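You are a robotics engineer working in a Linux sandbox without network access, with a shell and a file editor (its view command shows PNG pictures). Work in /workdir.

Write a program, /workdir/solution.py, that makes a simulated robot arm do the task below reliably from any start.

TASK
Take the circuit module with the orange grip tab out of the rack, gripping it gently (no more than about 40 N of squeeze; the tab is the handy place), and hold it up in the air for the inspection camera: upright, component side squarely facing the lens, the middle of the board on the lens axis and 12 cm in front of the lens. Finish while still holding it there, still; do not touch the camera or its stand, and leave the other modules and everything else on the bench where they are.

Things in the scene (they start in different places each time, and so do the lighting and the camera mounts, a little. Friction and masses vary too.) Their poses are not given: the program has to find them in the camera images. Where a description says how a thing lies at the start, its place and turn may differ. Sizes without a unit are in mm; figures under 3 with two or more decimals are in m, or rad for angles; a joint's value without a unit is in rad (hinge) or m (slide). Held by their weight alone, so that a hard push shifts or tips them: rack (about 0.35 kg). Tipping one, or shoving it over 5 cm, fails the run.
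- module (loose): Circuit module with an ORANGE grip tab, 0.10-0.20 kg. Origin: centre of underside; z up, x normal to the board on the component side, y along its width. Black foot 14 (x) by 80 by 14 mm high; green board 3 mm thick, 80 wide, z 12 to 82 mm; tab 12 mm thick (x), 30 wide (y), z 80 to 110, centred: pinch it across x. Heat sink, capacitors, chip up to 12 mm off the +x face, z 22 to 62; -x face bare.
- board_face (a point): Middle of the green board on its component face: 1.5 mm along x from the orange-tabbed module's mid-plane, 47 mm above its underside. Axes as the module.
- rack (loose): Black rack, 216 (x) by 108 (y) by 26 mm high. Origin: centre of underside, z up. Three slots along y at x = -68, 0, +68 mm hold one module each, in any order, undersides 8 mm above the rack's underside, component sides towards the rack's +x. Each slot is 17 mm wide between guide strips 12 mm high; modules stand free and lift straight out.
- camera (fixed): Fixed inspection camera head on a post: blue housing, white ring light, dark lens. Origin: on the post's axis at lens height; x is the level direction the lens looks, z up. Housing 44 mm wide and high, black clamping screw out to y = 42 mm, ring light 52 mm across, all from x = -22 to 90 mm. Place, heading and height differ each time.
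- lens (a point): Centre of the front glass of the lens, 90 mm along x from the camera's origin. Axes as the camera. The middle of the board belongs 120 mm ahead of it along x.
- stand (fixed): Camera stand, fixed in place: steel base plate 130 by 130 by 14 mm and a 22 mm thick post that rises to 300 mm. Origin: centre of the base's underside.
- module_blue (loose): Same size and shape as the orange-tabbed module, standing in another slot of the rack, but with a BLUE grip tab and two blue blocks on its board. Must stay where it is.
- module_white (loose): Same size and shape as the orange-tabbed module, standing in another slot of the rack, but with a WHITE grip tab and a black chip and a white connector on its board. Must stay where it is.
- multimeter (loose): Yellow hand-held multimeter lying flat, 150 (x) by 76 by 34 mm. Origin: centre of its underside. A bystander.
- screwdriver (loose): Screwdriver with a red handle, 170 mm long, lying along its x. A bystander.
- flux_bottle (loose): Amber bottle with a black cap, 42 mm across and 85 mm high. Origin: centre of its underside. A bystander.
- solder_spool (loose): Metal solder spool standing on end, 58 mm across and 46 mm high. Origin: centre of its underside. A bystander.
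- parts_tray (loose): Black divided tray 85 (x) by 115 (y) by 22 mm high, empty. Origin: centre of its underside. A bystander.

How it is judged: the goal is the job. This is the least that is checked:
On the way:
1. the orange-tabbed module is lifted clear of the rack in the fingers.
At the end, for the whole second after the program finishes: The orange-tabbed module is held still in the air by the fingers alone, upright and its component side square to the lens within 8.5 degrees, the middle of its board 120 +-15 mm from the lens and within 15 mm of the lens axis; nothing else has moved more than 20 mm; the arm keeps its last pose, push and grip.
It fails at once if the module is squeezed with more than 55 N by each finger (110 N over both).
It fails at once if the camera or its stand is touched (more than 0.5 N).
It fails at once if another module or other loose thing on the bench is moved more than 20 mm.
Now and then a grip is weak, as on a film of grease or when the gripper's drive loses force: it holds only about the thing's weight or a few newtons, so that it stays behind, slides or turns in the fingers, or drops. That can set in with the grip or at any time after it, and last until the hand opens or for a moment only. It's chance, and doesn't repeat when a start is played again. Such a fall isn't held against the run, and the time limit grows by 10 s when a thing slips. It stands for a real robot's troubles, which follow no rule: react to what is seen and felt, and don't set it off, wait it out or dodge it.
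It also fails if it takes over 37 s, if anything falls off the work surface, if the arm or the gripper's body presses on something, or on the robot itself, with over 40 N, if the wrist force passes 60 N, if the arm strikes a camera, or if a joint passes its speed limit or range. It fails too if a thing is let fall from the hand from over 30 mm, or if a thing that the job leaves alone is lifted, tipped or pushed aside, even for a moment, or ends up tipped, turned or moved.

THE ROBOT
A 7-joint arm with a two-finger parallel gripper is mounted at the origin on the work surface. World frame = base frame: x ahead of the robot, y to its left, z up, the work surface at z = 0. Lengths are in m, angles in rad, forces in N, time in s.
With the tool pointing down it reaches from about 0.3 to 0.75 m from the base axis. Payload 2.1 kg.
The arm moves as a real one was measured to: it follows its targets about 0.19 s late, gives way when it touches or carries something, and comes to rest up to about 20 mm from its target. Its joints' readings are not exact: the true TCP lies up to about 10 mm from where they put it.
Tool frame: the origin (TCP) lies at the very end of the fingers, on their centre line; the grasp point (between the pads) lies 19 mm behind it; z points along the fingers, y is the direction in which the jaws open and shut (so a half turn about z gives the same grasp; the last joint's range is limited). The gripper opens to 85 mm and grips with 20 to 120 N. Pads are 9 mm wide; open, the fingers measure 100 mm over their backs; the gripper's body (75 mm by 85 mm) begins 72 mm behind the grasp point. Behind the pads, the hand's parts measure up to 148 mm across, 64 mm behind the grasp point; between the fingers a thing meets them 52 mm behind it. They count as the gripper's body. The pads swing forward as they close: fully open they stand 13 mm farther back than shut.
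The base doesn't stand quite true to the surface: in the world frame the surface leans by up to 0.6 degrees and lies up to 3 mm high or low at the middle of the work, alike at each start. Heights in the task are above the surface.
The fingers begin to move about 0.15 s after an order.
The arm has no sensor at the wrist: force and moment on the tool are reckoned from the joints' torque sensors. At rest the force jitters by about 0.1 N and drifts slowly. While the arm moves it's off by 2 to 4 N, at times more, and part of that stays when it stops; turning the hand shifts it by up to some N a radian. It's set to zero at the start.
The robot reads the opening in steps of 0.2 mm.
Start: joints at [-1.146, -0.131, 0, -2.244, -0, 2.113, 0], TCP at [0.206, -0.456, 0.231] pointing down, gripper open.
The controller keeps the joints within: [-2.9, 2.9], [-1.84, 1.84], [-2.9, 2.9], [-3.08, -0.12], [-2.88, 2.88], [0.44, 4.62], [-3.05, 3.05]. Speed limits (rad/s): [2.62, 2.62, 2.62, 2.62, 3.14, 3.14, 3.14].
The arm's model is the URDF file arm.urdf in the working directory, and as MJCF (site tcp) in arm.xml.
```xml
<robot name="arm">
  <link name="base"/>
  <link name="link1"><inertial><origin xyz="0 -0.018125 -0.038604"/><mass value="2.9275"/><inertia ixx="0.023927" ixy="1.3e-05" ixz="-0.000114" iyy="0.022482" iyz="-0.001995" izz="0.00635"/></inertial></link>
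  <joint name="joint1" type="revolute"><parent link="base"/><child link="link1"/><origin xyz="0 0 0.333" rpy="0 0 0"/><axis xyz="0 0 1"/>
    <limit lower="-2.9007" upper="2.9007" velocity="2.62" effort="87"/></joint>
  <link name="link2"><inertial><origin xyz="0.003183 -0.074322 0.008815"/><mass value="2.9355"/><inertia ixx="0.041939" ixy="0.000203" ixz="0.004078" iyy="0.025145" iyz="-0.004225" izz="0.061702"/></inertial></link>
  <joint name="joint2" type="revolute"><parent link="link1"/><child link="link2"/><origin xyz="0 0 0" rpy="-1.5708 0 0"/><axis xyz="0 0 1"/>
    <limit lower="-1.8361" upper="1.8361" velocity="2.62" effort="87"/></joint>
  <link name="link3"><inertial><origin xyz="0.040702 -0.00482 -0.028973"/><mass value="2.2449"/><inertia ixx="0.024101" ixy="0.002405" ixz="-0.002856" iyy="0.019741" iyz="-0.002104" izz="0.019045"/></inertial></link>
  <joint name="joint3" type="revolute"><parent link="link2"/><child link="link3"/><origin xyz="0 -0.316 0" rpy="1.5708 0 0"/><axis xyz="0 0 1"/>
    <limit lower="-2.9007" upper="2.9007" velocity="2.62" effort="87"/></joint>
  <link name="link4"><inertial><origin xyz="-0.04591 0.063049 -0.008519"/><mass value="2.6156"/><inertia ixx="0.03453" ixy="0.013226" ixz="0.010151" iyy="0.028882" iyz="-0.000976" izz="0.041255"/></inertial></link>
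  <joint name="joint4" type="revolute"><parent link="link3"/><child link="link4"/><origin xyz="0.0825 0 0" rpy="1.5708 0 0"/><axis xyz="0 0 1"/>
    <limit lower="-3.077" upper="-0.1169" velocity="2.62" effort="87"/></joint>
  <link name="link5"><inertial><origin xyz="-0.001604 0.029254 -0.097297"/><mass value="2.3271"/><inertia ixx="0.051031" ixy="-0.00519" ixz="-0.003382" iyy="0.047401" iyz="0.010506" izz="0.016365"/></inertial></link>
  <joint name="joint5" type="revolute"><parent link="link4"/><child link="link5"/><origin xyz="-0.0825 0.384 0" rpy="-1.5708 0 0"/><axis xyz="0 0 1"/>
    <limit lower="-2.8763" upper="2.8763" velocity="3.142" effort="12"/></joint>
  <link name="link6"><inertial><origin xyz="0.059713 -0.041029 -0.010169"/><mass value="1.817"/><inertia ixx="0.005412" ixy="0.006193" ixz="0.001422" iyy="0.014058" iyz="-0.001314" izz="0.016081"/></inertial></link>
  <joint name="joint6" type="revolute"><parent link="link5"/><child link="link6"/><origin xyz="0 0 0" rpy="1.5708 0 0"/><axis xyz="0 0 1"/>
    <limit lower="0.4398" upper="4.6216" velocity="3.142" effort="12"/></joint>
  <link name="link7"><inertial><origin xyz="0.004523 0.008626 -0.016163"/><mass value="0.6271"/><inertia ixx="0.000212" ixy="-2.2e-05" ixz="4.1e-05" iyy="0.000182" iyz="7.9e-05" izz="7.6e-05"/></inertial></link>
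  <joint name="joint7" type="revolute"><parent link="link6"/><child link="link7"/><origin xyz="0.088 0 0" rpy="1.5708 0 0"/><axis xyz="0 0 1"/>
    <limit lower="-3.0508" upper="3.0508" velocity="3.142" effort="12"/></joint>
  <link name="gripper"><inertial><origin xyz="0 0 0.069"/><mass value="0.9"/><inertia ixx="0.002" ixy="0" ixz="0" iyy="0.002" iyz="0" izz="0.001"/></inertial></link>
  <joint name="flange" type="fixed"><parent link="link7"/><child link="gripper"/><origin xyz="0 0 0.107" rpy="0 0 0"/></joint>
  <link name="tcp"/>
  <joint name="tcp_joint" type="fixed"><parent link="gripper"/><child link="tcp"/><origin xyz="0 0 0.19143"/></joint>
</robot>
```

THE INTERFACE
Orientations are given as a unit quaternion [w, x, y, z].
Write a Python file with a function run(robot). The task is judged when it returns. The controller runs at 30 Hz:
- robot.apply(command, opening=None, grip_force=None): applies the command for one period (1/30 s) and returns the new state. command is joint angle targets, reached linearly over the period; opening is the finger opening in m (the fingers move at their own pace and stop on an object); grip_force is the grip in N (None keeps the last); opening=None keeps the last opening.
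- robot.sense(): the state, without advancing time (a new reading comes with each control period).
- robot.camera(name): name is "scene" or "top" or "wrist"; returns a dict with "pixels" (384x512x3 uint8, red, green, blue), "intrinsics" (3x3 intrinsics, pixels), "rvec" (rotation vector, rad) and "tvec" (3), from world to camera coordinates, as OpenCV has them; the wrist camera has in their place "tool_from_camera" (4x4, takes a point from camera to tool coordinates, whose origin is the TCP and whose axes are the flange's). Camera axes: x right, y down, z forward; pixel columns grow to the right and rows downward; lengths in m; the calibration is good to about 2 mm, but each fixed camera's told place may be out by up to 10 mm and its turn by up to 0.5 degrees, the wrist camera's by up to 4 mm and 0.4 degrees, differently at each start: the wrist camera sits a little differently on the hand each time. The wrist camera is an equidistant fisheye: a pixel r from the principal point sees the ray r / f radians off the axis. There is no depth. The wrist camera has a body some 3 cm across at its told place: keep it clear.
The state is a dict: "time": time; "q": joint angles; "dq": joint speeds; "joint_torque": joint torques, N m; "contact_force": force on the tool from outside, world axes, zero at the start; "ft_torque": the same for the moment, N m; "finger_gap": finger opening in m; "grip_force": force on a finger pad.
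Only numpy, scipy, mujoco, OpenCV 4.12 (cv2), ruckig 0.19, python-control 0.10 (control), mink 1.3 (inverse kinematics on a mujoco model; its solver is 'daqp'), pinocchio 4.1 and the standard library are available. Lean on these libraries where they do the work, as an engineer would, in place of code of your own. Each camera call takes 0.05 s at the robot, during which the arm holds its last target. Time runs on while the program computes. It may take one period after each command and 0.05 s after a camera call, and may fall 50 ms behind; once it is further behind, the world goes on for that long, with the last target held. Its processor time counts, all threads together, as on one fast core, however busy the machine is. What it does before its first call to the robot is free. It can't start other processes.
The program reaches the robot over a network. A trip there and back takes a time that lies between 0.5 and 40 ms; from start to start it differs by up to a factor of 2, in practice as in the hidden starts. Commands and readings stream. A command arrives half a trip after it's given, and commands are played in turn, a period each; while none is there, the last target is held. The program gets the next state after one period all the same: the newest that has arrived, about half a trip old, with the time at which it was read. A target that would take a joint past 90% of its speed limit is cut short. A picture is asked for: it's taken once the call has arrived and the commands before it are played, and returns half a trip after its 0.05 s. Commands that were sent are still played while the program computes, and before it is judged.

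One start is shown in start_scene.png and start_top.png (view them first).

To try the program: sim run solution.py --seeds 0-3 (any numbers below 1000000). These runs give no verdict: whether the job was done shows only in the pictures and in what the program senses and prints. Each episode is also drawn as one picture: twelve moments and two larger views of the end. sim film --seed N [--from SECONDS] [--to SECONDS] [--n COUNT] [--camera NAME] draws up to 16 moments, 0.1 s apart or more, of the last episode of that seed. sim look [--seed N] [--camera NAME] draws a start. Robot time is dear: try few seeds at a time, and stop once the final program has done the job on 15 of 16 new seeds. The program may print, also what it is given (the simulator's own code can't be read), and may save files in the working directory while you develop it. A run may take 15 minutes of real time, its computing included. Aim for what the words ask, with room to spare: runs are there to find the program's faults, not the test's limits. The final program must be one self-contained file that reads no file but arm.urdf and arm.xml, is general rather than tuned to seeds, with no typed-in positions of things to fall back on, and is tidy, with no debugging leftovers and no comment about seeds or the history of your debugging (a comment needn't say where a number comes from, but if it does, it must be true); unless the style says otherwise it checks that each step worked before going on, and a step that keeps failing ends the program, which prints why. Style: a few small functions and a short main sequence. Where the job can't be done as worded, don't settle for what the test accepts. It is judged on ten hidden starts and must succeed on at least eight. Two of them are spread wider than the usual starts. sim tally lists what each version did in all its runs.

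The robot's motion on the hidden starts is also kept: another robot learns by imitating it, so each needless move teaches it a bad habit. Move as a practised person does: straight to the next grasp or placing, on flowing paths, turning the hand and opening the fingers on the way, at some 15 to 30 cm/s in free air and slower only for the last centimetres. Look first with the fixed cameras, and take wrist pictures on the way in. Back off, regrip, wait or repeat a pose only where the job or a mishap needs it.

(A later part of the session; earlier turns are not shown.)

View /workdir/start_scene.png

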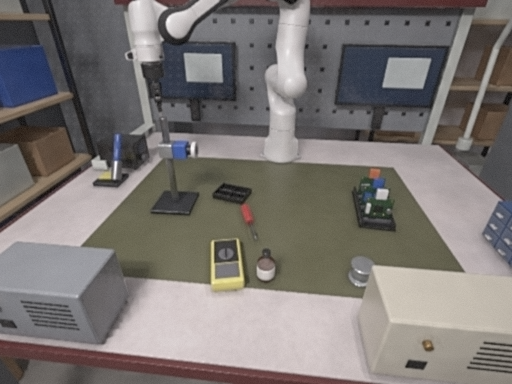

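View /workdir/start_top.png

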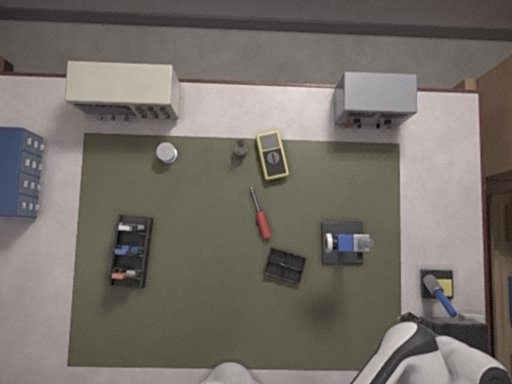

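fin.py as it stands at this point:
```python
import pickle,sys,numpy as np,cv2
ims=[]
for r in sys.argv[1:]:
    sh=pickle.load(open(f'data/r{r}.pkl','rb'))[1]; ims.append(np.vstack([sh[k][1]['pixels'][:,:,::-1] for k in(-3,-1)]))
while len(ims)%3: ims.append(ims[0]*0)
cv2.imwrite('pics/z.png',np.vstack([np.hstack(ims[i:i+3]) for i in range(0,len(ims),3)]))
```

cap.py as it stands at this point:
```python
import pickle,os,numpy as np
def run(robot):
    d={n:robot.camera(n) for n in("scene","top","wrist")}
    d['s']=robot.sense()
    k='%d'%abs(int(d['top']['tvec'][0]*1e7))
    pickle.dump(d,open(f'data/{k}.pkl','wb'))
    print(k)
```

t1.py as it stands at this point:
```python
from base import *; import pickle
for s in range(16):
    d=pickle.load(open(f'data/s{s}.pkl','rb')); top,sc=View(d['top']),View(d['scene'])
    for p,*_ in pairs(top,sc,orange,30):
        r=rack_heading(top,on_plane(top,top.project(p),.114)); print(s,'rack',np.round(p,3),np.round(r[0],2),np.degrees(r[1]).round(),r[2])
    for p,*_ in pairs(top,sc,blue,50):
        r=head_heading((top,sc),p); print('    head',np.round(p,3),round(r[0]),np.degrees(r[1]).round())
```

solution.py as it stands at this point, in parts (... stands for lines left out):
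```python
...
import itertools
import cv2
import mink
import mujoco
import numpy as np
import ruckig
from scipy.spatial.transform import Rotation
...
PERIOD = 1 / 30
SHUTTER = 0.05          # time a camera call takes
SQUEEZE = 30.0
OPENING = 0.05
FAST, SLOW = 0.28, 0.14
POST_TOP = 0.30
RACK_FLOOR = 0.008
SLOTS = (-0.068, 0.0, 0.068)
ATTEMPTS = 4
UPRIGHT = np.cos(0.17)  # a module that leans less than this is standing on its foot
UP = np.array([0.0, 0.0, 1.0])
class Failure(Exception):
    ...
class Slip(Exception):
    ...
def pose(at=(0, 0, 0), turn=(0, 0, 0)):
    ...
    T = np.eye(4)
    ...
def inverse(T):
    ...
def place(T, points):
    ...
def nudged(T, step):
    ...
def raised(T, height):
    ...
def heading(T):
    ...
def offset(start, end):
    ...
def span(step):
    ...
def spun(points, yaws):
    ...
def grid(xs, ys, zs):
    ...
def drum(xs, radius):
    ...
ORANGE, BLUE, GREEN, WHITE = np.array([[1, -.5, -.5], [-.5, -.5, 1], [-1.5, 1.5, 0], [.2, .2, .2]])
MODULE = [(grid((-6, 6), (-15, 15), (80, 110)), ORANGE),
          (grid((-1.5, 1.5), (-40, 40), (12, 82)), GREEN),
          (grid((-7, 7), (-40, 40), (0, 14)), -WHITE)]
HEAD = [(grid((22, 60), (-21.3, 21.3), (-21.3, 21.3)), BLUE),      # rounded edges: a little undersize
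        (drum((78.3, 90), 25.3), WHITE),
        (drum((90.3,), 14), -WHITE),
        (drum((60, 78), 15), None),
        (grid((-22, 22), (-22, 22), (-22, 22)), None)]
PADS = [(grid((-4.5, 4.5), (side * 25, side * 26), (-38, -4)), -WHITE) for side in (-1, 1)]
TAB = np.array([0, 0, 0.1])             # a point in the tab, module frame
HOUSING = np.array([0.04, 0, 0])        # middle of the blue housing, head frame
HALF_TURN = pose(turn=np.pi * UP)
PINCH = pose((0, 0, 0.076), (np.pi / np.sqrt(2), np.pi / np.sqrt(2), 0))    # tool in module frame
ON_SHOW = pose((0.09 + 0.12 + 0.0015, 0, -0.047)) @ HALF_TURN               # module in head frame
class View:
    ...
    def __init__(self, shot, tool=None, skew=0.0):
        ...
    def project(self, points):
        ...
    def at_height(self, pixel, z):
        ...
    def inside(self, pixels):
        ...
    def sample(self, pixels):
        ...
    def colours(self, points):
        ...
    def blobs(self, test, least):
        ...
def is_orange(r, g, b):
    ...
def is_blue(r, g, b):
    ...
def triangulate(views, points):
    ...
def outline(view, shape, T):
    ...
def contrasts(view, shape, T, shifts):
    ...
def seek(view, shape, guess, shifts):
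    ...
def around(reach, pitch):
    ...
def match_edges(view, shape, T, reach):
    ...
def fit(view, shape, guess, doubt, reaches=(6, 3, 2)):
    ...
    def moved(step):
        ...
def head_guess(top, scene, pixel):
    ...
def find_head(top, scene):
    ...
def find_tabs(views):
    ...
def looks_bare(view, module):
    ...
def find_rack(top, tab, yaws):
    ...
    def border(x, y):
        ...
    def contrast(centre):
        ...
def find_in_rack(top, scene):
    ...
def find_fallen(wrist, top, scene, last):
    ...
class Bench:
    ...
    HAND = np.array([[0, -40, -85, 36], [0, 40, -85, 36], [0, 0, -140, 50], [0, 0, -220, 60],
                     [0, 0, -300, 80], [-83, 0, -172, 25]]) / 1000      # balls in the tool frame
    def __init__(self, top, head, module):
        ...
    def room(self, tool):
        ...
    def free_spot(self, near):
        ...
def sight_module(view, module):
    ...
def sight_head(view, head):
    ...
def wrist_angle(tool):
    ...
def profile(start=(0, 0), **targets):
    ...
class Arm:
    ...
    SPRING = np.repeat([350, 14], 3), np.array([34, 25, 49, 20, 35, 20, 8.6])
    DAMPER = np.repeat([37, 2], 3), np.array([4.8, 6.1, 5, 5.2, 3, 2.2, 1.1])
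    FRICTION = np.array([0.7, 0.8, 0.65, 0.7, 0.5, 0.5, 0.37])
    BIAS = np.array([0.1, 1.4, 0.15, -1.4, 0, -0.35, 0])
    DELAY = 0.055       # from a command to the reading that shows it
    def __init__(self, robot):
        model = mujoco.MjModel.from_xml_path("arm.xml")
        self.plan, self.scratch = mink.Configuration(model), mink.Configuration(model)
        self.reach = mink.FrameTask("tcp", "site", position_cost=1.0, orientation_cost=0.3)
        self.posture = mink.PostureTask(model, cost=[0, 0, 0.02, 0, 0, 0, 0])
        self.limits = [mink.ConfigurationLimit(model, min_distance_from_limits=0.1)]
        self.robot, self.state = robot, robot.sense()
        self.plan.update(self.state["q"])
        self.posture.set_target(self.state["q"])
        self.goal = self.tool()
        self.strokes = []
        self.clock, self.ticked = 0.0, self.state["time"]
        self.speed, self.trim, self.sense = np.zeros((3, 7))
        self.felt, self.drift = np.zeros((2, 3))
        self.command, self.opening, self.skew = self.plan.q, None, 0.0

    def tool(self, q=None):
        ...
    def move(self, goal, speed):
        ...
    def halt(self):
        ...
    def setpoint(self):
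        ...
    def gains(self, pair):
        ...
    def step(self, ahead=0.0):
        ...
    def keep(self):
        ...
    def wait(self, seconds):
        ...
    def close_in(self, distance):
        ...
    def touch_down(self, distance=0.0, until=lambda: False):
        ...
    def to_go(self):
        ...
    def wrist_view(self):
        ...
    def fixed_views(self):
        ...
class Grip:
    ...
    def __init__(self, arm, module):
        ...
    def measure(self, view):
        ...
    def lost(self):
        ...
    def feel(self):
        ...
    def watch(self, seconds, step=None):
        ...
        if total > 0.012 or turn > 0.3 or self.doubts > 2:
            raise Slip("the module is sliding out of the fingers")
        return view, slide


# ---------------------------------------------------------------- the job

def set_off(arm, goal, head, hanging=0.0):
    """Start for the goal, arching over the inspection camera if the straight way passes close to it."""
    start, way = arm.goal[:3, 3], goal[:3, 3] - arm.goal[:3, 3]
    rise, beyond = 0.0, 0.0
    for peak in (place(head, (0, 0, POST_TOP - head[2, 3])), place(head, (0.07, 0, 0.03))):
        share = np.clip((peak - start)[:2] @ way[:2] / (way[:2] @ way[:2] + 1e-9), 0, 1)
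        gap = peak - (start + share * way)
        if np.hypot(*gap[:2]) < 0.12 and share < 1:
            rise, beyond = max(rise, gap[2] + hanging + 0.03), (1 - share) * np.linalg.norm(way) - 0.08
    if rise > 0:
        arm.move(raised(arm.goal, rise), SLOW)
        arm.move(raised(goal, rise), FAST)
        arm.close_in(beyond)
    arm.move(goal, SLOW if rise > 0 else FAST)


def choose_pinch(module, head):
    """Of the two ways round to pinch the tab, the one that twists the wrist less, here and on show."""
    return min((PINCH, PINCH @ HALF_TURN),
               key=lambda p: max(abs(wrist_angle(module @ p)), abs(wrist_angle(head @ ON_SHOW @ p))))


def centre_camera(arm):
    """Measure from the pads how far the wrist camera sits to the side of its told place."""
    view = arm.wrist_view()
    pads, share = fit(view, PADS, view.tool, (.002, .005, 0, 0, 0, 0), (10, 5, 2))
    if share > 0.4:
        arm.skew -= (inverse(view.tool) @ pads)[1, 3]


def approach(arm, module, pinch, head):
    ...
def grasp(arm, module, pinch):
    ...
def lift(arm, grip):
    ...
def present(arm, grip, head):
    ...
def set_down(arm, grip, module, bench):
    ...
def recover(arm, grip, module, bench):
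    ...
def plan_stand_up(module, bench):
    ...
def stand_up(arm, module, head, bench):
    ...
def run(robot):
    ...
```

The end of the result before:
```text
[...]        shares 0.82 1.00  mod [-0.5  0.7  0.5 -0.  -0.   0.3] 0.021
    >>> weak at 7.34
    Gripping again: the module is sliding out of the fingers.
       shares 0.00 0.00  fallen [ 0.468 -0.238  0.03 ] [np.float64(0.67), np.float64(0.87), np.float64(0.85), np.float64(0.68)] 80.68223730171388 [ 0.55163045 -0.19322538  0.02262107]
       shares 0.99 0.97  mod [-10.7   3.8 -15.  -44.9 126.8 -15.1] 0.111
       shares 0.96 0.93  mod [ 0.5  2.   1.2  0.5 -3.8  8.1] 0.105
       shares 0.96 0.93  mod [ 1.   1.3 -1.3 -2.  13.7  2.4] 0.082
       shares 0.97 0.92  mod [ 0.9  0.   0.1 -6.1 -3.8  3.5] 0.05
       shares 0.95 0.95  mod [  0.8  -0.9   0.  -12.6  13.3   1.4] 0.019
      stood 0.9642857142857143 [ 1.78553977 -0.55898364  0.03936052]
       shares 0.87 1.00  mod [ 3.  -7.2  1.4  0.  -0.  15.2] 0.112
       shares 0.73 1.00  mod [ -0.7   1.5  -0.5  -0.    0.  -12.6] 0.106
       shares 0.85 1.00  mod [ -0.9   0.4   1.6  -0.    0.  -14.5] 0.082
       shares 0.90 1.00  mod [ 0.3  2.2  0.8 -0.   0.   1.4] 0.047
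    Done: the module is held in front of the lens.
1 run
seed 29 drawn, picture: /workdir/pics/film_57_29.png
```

```bash
cd /workdir; python - <<'E'
import pickle,numpy as np
for r in(13,19,18,4):
    log,_=pickle.load(open(f'data/r{r}.pkl','rb')); d=np.zeros(3); F=[]
    for c,s,_ in log: f=s['contact_force']-d; d=d+f/60; F.append(f[2])
    i=int(np.argmax(F)); print(r,log[i][1]['time'],np.round(F[i-4:i+5],1))
E
sim run cap.py --seeds 100-139 > cap.log; python - <<'E'
import re,os,pickle,numpy as np,solution
from solution import *
t=open('cap.log').read(); L=[]; f0=solution.fit
def f(*a):
    r=f0(*a); L.append(r[1]); return r
solution.fit=f; lb=solution.looks_bare
for s,k in re.findall(r'seed (\d+):.*?printed:\s+(\d+)',t,re.S):
    os.rename(f'data/{k}.pkl',f'data/s{s}.pkl'); d=pickle.load(open(f'data/s{s}.pkl','rb')); top,sc=View(d['top']),View(d['scene']); L.clear()
    try:
        h=find_head(top,sc); m=find_in_rack(top,sc); q=sorted(np.add(L[::2],L[1::2]).round(2))[::-1]
        n=[max(a for a in range(25,200,5) if any(np.linalg.norm(p-v.project(place(m,TAB)))<12 for p in v.blobs(is_orange,a))) for v in(top,sc)]
        print(s,(h[:3,3]*1e3).round(),round(np.degrees(heading(h))),*q[:2],(m[:2,3]*1e3).round(),round(np.degrees(heading(m))),n,len(find_tabs((top,sc))))
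    except Exception as e: print(s,repr(e),L)
E
```

```bash
cd /workdir; cat > t10.py <<'E'
import numpy as np,itertools,solution as S,fake
from solution import *
np.set_printoptions(precision=2,suppress=True)
class F(fake.Fake):
    def sense(s): return dict(super().sense(),contact_force=np.zeros(3))
    def apply(s,u,*a):
        s.adv(1/30,u); s.Q.append((s.d.qpos.copy(),s.d.qvel.copy())); return s.sense()
worst=[]
rng=np.random.default_rng(0)
for (hx,hy,hz),hyaw,(mx,my),myaw in list(itertools.product([(.38,-.28,.26),(.38,-.47,.15),(.66,-.5,.26),(.6,-.27,.15)],(50,130),[(.33,.36),(.68,.0),(.68,.33),(.35,.05)],(-45,45,170)))[::1]:
    r=F(.04,1,1); r.Q=[]; a=Arm(r); head=pose((hx,hy,hz),np.radians(hyaw)*UP); m=pose((mx,my,.008),np.radians(myaw)*UP); p=choose_pinch(m,head)
    set_off(a,m@p@pose((0,0,-.11)),head); a.close_in(.07); a.move(m@p,SLOW); a.close_in(.003); e1=a.to_go(); a.wait(.5); n=len(r.Q)
    a.move(raised(a.goal,.135),.2); a.close_in(.06); set_off(a,head@ON_SHOW@p,head,.08); a.close_in(0); a.wait(.3)
    solid=np.r_[grid((0,),(0,),range(0,301,10))+[hx,hy,0],place(head,grid(range(-20,91,10),(-20,20),(-20,20)))]
    B=np.r_[Bench.HAND,np.array([[0,25,-15,15],[0,-25,-15,15],[0,30,-50,18],[0,-30,-50,18]])/1e3]; Bm=np.r_[B,np.array([[x,0,z,12] for x in(-35,35) for z in(0,35,70)])/1e3]
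    c=min((np.linalg.norm(place(a.tool(q),(B if i<n else Bm)[:,:3])[:,None]-solid,axis=-1).min(1)-(B if i<n else Bm)[:,3]).min() for i,(q,_) in enumerate(r.Q))-.011
    Q=np.array([q for q,_ in r.Q]);V=np.array([v for _,v in r.Q])
    row=(c,abs(Q[:,6]).max(),Q[:,3].min(),Q[:,3].max(),abs(V).max(),e1,a.to_go(),r.d.time); worst.append(row)
    if c<.025 or row[1]>2.9 or max(e1,a.to_go())>.006: print((hx,hy,hz),hyaw,(mx,my),myaw,np.array(row).round(3).tolist())
w=np.array(worst); print(w.min(0).round(3).tolist(),w.max(0).round(3).tolist())
E
python t10.py
```

```text
13 4.775 [ 1.3  1.4  1.3  1.2  9.5 -0.7  0.7  2.4  2.1]
19 5.0333 [ 0.6  0.7  0.5  0.6  6.  -0.7  0.2  0.9  0.9]
18 4.8167 [ 0.  -0.2  0.1  0.   5.2 -1.3 -0.1  0.9  1. ]
4 4.6417 [ 0.4  0.3  0.7  0.6  4.8 -0.7  0.   1.4  1.2]
100 [ 418. -395.  196.] 109 1.22 0.44 [558. 211.] -13 [95, 140] 2
101 [ 401. -408.  187.] 91 1.35 0.56 [650. 292.] 4 [115, 195] 3
102 [ 483. -367.  223.] 77 1.11 0.33 [440. 211.] -8 [85, 115] 2
103 [ 610. -344.  184.] 73 1.55 0.24 [505. 140.] 15 [105, 120] 2
104 [ 549. -399.  172.] 94 1.41 0.63 [600. 331.] -16 [110, 195] 2
105 [ 537. -364.  213.] 99 1.5 0.54 [618. 314.] 1 [90, 195] 2
106 [ 460. -447.  182.] 74 1.71 0.39 [597.  79.] -2 [80, 155] 2
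107 [ 402. -414.  180.] 83 1.24 0.37 [436. 105.] 11 [75, 90] 2
108 [ 492. -522.  205.] 94 1.9 0.59 [463. 112.] -5 [80, 135] 2
109 [ 331. -427.  215.] 92 1.47 0.47 [516. 311.] -10 [110, 145] 2
110 [ 440. -461.  204.] 102 1.35 0.3 [513. 183.] 0 [85, 170] 2
111 [ 556. -379.  199.] 104 1.37 0.71 [635. 131.] 6 [100, 170] 2
112 [ 617. -374.  183.] 84 1.73 0.71 [476. 206.] -19 [95, 140] 2
113 [ 617. -361.  224.] 107 1.32 0.32 [645.  65.] 4 [75, 150] 2
114 [ 540. -369.  188.] 103 1.55 0.43 [481.  87.] 3 [90, 130] 2
115 [ 431. -507.  187.] 80 1.88 0.58 [495. 116.] 13 [80, 130] 2
116 [ 397. -368.  176.] 95 1.55 0.39 [485. 142.] 19 [95, 125] 2
117 [ 387. -477.  217.] 104 1.46 0.31 [465. 171.] -5 [95, 140] 2
118 [ 429. -459.  177.] 108 1.49 0.24 [517. 337.] -11 [90, 170] 2
119 [ 453. -458.  186.] 92 1.38 0.48 [488. 147.] -13 [85, 135] 2
120 [ 482. -424.  186.] 78 1.31 0.44 [534.  87.] 6 [95, 135] 3
121 [ 416. -390.  200.] 97 1.6 0.4 [545. 240.] 5 [95, 165] 2
122 [ 419. -445.  176.] 93 1.75 0.44 [527. 167.] -12 [80, 135] 2
123 [ 489. -377.  191.] 78 1.67 0.56 [451. 247.] -13 [95, 155] 2
124 [ 544. -434.  198.] 108 1.29 0.37 [648. 318.] 10 [90, 195] 2
125 [ 317. -396.  198.] 81 1.78 0.29 [488.  88.] -13 [80, 135] 2
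126 [ 567. -397.  231.] 85 1.52 0.64 [533. 133.] 19 [85, 150] 2
127 [ 479. -352.  192.] 74 1.67 0.6 [493.  54.] 17 [80, 140] 2
128 [ 339. -389.  229.] 109 1.27 0.59 [411. 245.] -3 [65, 110] 2
129 [ 435. -458.  192.] 85 1.37 0.36 [498. 164.] 15 [80, 125] 3
130 [ 411. -444.  229.] 73 1.79 0.59 [442.  51.] -1 [85, 105] 2
131 [ 458. -475.  206.] 82 1.45 0.2 [429. 204.] -15 [90, 100] 2
132 [ 619. -404.  221.] 97 1.75 0.43 [498. 133.] 15 [90, 145] 3
133 [ 384. -461.  200.] 99 1.76 0.48 [494. 268.] 4 [95, 140] 2
134 [ 558. -409.  183.] 82 1.52 0.61 [526. 142.] 9 [85, 150] 2
135 [ 489. -493.  205.] 91 1.88 0.71 [518. 260.] 22 [95, 120] 2
136 [ 514. -385.  210.] 108 1.23 0.53 [505. 161.] -6 [105, 125] 3
137 [ 370. -441.  210.] 99 1.47 0.48 [576. 196.] 4 [85, 160] 2
138 [ 486. -457.  208.] 87 1.6 0.62 [450. 117.] 17 [75, 115] 2
139 [ 459. -542.  213.] 100 1.81 0.46 [577. 120.] -17 [90, 150] 2
```

```text
(0.38, -0.28, 0.26) 50 (0.68, 0.0) -45 [0.022, 0.788, -2.25, -1.558, 1.226, 0.002, 0.001, 7.233]
(0.38, -0.28, 0.26) 50 (0.68, 0.0) 170 [0.022, 1.746, -2.25, -1.562, 1.679, 0.002, 0.001, 6.967]
(0.38, -0.28, 0.26) 50 (0.35, 0.05) 45 [0.021, 2.217, -2.86, -2.044, 1.273, 0.002, 0.001, 8.467]
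(0.38, -0.28, 0.26) 50 (0.35, 0.05) 170 [0.015, 1.889, -2.861, -2.046, 1.636, 0.003, 0.001, 6.533]
(0.38, -0.28, 0.26) 130 (0.68, 0.0) -45 [0.022, 1.147, -2.724, -1.566, 1.027, 0.003, 0.001, 7.7]
(0.38, -0.28, 0.26) 130 (0.68, 0.0) 45 [0.02, 1.995, -2.724, -1.566, 1.039, 0.003, 0.001, 7.7]
(0.38, -0.28, 0.26) 130 (0.68, 0.0) 170 [0.022, 1.746, -2.724, -1.565, 1.79, 0.002, 0.001, 7.867]
(0.66, -0.5, 0.26) 50 (0.33, 0.36) -45 [0.077, 2.227, -2.908, 0.074, 89.988, 0.002, 1.276, 9.733]
(0.66, -0.5, 0.26) 50 (0.33, 0.36) 45 [0.08, 2.323, -2.906, 0.066, 92.254, 0.003, 1.221, 9.7]
(0.66, -0.5, 0.26) 50 (0.33, 0.36) 170 [0.084, 2.575, -2.911, 0.073, 96.49, 0.002, 1.219, 9.733]
(0.66, -0.5, 0.26) 50 (0.68, 0.0) -45 [0.092, 3.456, -2.365, 0.904, 159.402, 0.002, 1.417, 7.4]
(0.66, -0.5, 0.26) 50 (0.68, 0.0) 45 [0.117, 3.252, -2.353, 0.036, 118.883, 0.002, 1.203, 8.467]
(0.66, -0.5, 0.26) 50 (0.68, 0.0) 170 [0.116, 3.885, -2.639, 0.888, 162.903, 0.002, 0.877, 7.4]
(0.66, -0.5, 0.26) 50 (0.68, 0.33) -45 [0.148, 2.047, -2.536, 0.677, 184.248, 0.003, 0.989, 9.433]
(0.66, -0.5, 0.26) 50 (0.68, 0.33) 45 [0.141, 2.402, -2.534, 0.591, 151.981, 0.003, 0.988, 9.433]
(0.66, -0.5, 0.26) 50 (0.68, 0.33) 170 [0.135, 3.265, -2.537, 0.308, 90.426, 0.003, 0.74, 9.433]
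(0.66, -0.5, 0.26) 50 (0.35, 0.05) -45 [0.082, 3.393, -2.86, 0.564, 243.551, 0.003, 1.329, 7.767]
(0.66, -0.5, 0.26) 50 (0.35, 0.05) 45 [0.072, 3.632, -3.534, 0.553, 167.713, 0.002, 0.621, 8.467]
(0.66, -0.5, 0.26) 50 (0.35, 0.05) 170 [0.041, 3.443, -2.861, 0.676, 112.611, 0.003, 0.82, 7.767]
[0.015, 0.176, -3.534, -2.248, 0.755, 0.002, 0.0, 6.367] [0.148, 3.885, -2.25, 0.904, 243.551, 0.003, 1.417, 9.767]
```

```bash
cd /workdir; python - <<'E'
s=open('solution.py').read()
def rep(a,b):
    global s
    assert a in s,a
    s=s.replace(a,b)
def cut(a,b,new):
    global s
    i=s.index(a); j=s.index(b,i) if b else len(s); s=s[:i]+new+s[j:]
rep('''        model = mujoco.MjModel.from_xml_path("arm.xml")
''','''        model = mujoco.MjModel.from_xml_path("arm.xml")
        model.joint("joint4").range[1] = -0.6       # never straighten the elbow
''')
cut('def set_off','def choose_pinch','''def set_off(arm, goal, head, hanging=0.0):
    """Start for the goal, swinging up and away from the inspection camera if it is close to the way."""
    start, way = arm.goal[:3, 3], goal[:3, 3] - arm.goal[:3, 3]
    peaks = place(head, [(0, 0, POST_TOP - head[2, 3]), (0.03, 0, 0.03), (0.07, 0, 0.03)])
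    shares = np.clip((peaks - start)[:, :2] @ way[:2] / (way[:2] @ way[:2] + 1e-9), 0, 1)
    gaps = peaks - (start + np.outer(shares, way))
    room = np.hypot(gaps[:, 0], gaps[:, 1])
    rises = gaps[:, 2] + hanging + 0.03
    near = (room < 0.125) & (rises > 0) & (shares < 1)
    if not near.any():
        arm.move(goal, FAST)
        return
    away = np.cross(UP, way) / np.hypot(*way[:2])
    away *= np.sign(away @ (start - head[:3, 3]))
    lack = 0.14 - room[near].min()
    swing = np.r_[min(lack, 0.07) * away + min(rises[near].max(), 1.5 * lack) * UP, 0, 0, 0]
    arm.move(nudged(arm.goal, swing), 0.18)
    arm.wait(0.15)
    arm.move(nudged(goal, swing), FAST)
    while arm.strokes and (goal - arm.tool())[:3, 3] @ way > (1 - shares[near].max()) * (way @ way):
        arm.step()
    arm.move(goal, 0.1)


''')
open('solution.py','w').write(s)
s=open('t10.py').read()
s=s.replace("[(.38,-.28,.26),(.38,-.47,.15),(.66,-.5,.26),(.6,-.27,.15)],(50,130),[(.33,.36),(.68,.0),(.68,.33),(.35,.05)],(-45,45,170)","[(.317,-.396,.2),(.29,-.36,.25),(.33,-.43,.25),(.38,-.3,.24),(.42,-.39,.2),(.47,-.34,.23),(.66,-.5,.26)],(60,90,120),[(.38,.33),(.66,.03),(.45,.05)],(30,)")
s=s.replace("if c<.025 or","if c<.045 or").replace("head@ON_SHOW@p,head,.08); a.close_in(0)","head@ON_SHOW@p,head,.08); a.close_in(0)")
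s=s.replace("    c=min((","    c,ci=min(((").replace(".min() for i,(q,_) in enumerate(r.Q))-.011",".min()-.011,i) for i,(q,_) in enumerate(r.Q))").replace("myaw,np.array(row)","myaw,ci,np.array(row)")
open('t10.py','w').write(s)
E
python t10.py
```

```text
(0.317, -0.396, 0.2) 60 (0.38, 0.33) 30 3 [0.04, 1.381, -2.839, -2.248, 1.011, 0.003, 0.001, 8.7]
(0.317, -0.396, 0.2) 60 (0.66, 0.03) 30 3 [0.04, 2.053, -2.368, -1.651, 1.206, 0.002, 0.002, 8.133]
(0.317, -0.396, 0.2) 60 (0.45, 0.05) 30 3 [0.04, 1.985, -2.622, -2.248, 1.102, 0.003, 0.001, 8.067]
(0.317, -0.396, 0.2) 90 (0.38, 0.33) 30 3 [0.04, 1.38, -2.823, -2.248, 1.075, 0.003, 0.001, 8.6]
(0.317, -0.396, 0.2) 90 (0.66, 0.03) 30 3 [0.04, 2.052, -2.642, -1.656, 1.165, 0.002, 0.001, 7.767]
(0.317, -0.396, 0.2) 90 (0.45, 0.05) 30 3 [0.04, 1.986, -2.641, -2.248, 1.044, 0.003, 0.001, 7.7]
(0.317, -0.396, 0.2) 120 (0.38, 0.33) 30 3 [0.04, 1.38, -2.89, -2.248, 1.101, 0.003, 0.001, 8.767]
(0.317, -0.396, 0.2) 120 (0.66, 0.03) 30 3 [0.04, 1.831, -2.805, -1.657, 0.965, 0.002, 0.001, 8.133]
(0.317, -0.396, 0.2) 120 (0.45, 0.05) 30 3 [0.04, 1.832, -2.809, -2.248, 0.887, 0.003, 0.001, 7.2]
(0.29, -0.36, 0.25) 60 (0.38, 0.33) 30 3 [0.037, 1.38, -2.796, -2.248, 1.146, 0.002, 0.001, 8.633]
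(0.29, -0.36, 0.25) 60 (0.66, 0.03) 30 23 [0.025, 2.052, -2.364, -1.652, 1.235, 0.003, 0.001, 8.1]
(0.29, -0.36, 0.25) 60 (0.45, 0.05) 30 3 [0.037, 1.985, -2.605, -2.248, 1.141, 0.003, 0.001, 8.1]
(0.29, -0.36, 0.25) 90 (0.38, 0.33) 30 3 [0.029, 1.38, -2.796, -2.248, 1.146, 0.002, 0.001, 8.533]
(0.29, -0.36, 0.25) 90 (0.66, 0.03) 30 3 [0.029, 2.053, -2.639, -1.661, 1.205, 0.002, 0.001, 7.733]
(0.29, -0.36, 0.25) 90 (0.45, 0.05) 30 3 [0.029, 1.985, -2.638, -2.248, 1.094, 0.003, 0.001, 7.733]
(0.29, -0.36, 0.25) 120 (0.38, 0.33) 30 3 [0.03, 1.38, -2.849, -2.248, 1.188, 0.003, 0.001, 8.7]
(0.29, -0.36, 0.25) 120 (0.66, 0.03) 30 3 [0.03, 1.871, -2.778, -1.661, 0.968, 0.003, 0.001, 8.1]
(0.29, -0.36, 0.25) 120 (0.45, 0.05) 30 3 [0.03, 1.856, -2.786, -2.248, 0.902, 0.003, 0.0, 7.233]
(0.33, -0.43, 0.25) 60 (0.38, 0.33) 30 3 [0.027, 1.38, -2.841, -2.16, 0.945, 0.002, 0.001, 8.867]
(0.33, -0.43, 0.25) 60 (0.66, 0.03) 30 3 [0.027, 2.052, -2.37, -1.65, 1.173, 0.002, 0.001, 8.133]
(0.33, -0.43, 0.25) 60 (0.45, 0.05) 30 3 [0.027, 1.985, -2.635, -2.158, 1.088, 0.002, 0.001, 8.067]
(0.33, -0.43, 0.25) 90 (0.38, 0.33) 30 3 [0.033, 1.381, -2.844, -2.248, 0.972, 0.003, 0.001, 8.733]
(0.33, -0.43, 0.25) 90 (0.66, 0.03) 30 3 [0.033, 2.052, -2.467, -1.655, 1.121, 0.003, 0.001, 7.767]
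(0.33, -0.43, 0.25) 90 (0.45, 0.05) 30 3 [0.033, 1.985, -2.623, -2.248, 1.042, 0.002, 0.001, 7.7]
(0.33, -0.43, 0.25) 120 (0.38, 0.33) 30 3 [0.026, 1.38, -2.822, -2.248, 1.078, 0.002, 0.001, 8.933]
(0.33, -0.43, 0.25) 120 (0.66, 0.03) 30 23 [0.023, 1.787, -2.619, -1.66, 0.891, 0.002, 0.0, 8.133]
(0.33, -0.43, 0.25) 120 (0.45, 0.05) 30 3 [0.026, 1.788, -2.664, -2.248, 0.873, 0.003, 0.001, 7.3]
(0.47, -0.34, 0.23) 120 (0.45, 0.05) 30 48 [0.037, 1.987, -2.631, -2.248, 0.974, 0.003, 0.002, 7.167]
(0.66, -0.5, 0.26) 60 (0.38, 0.33) 30 278 [0.066, 1.38, -2.842, -0.638, 3.333, 0.003, 0.031, 9.3]
(0.66, -0.5, 0.26) 60 (0.66, 0.03) 30 234 [0.067, 2.052, -2.385, -0.65, 2.055, 0.002, 0.029, 8.0]
(0.66, -0.5, 0.26) 60 (0.45, 0.05) 30 222 [0.06, 1.987, -2.631, -0.614, 3.763, 0.003, 0.03, 7.9]
[0.023, 1.38, -2.89, -2.248, 0.873, 0.002, 0.0, 7.167] [0.076, 2.053, -2.353, -0.614, 3.763, 0.003, 0.031, 9.3]
```

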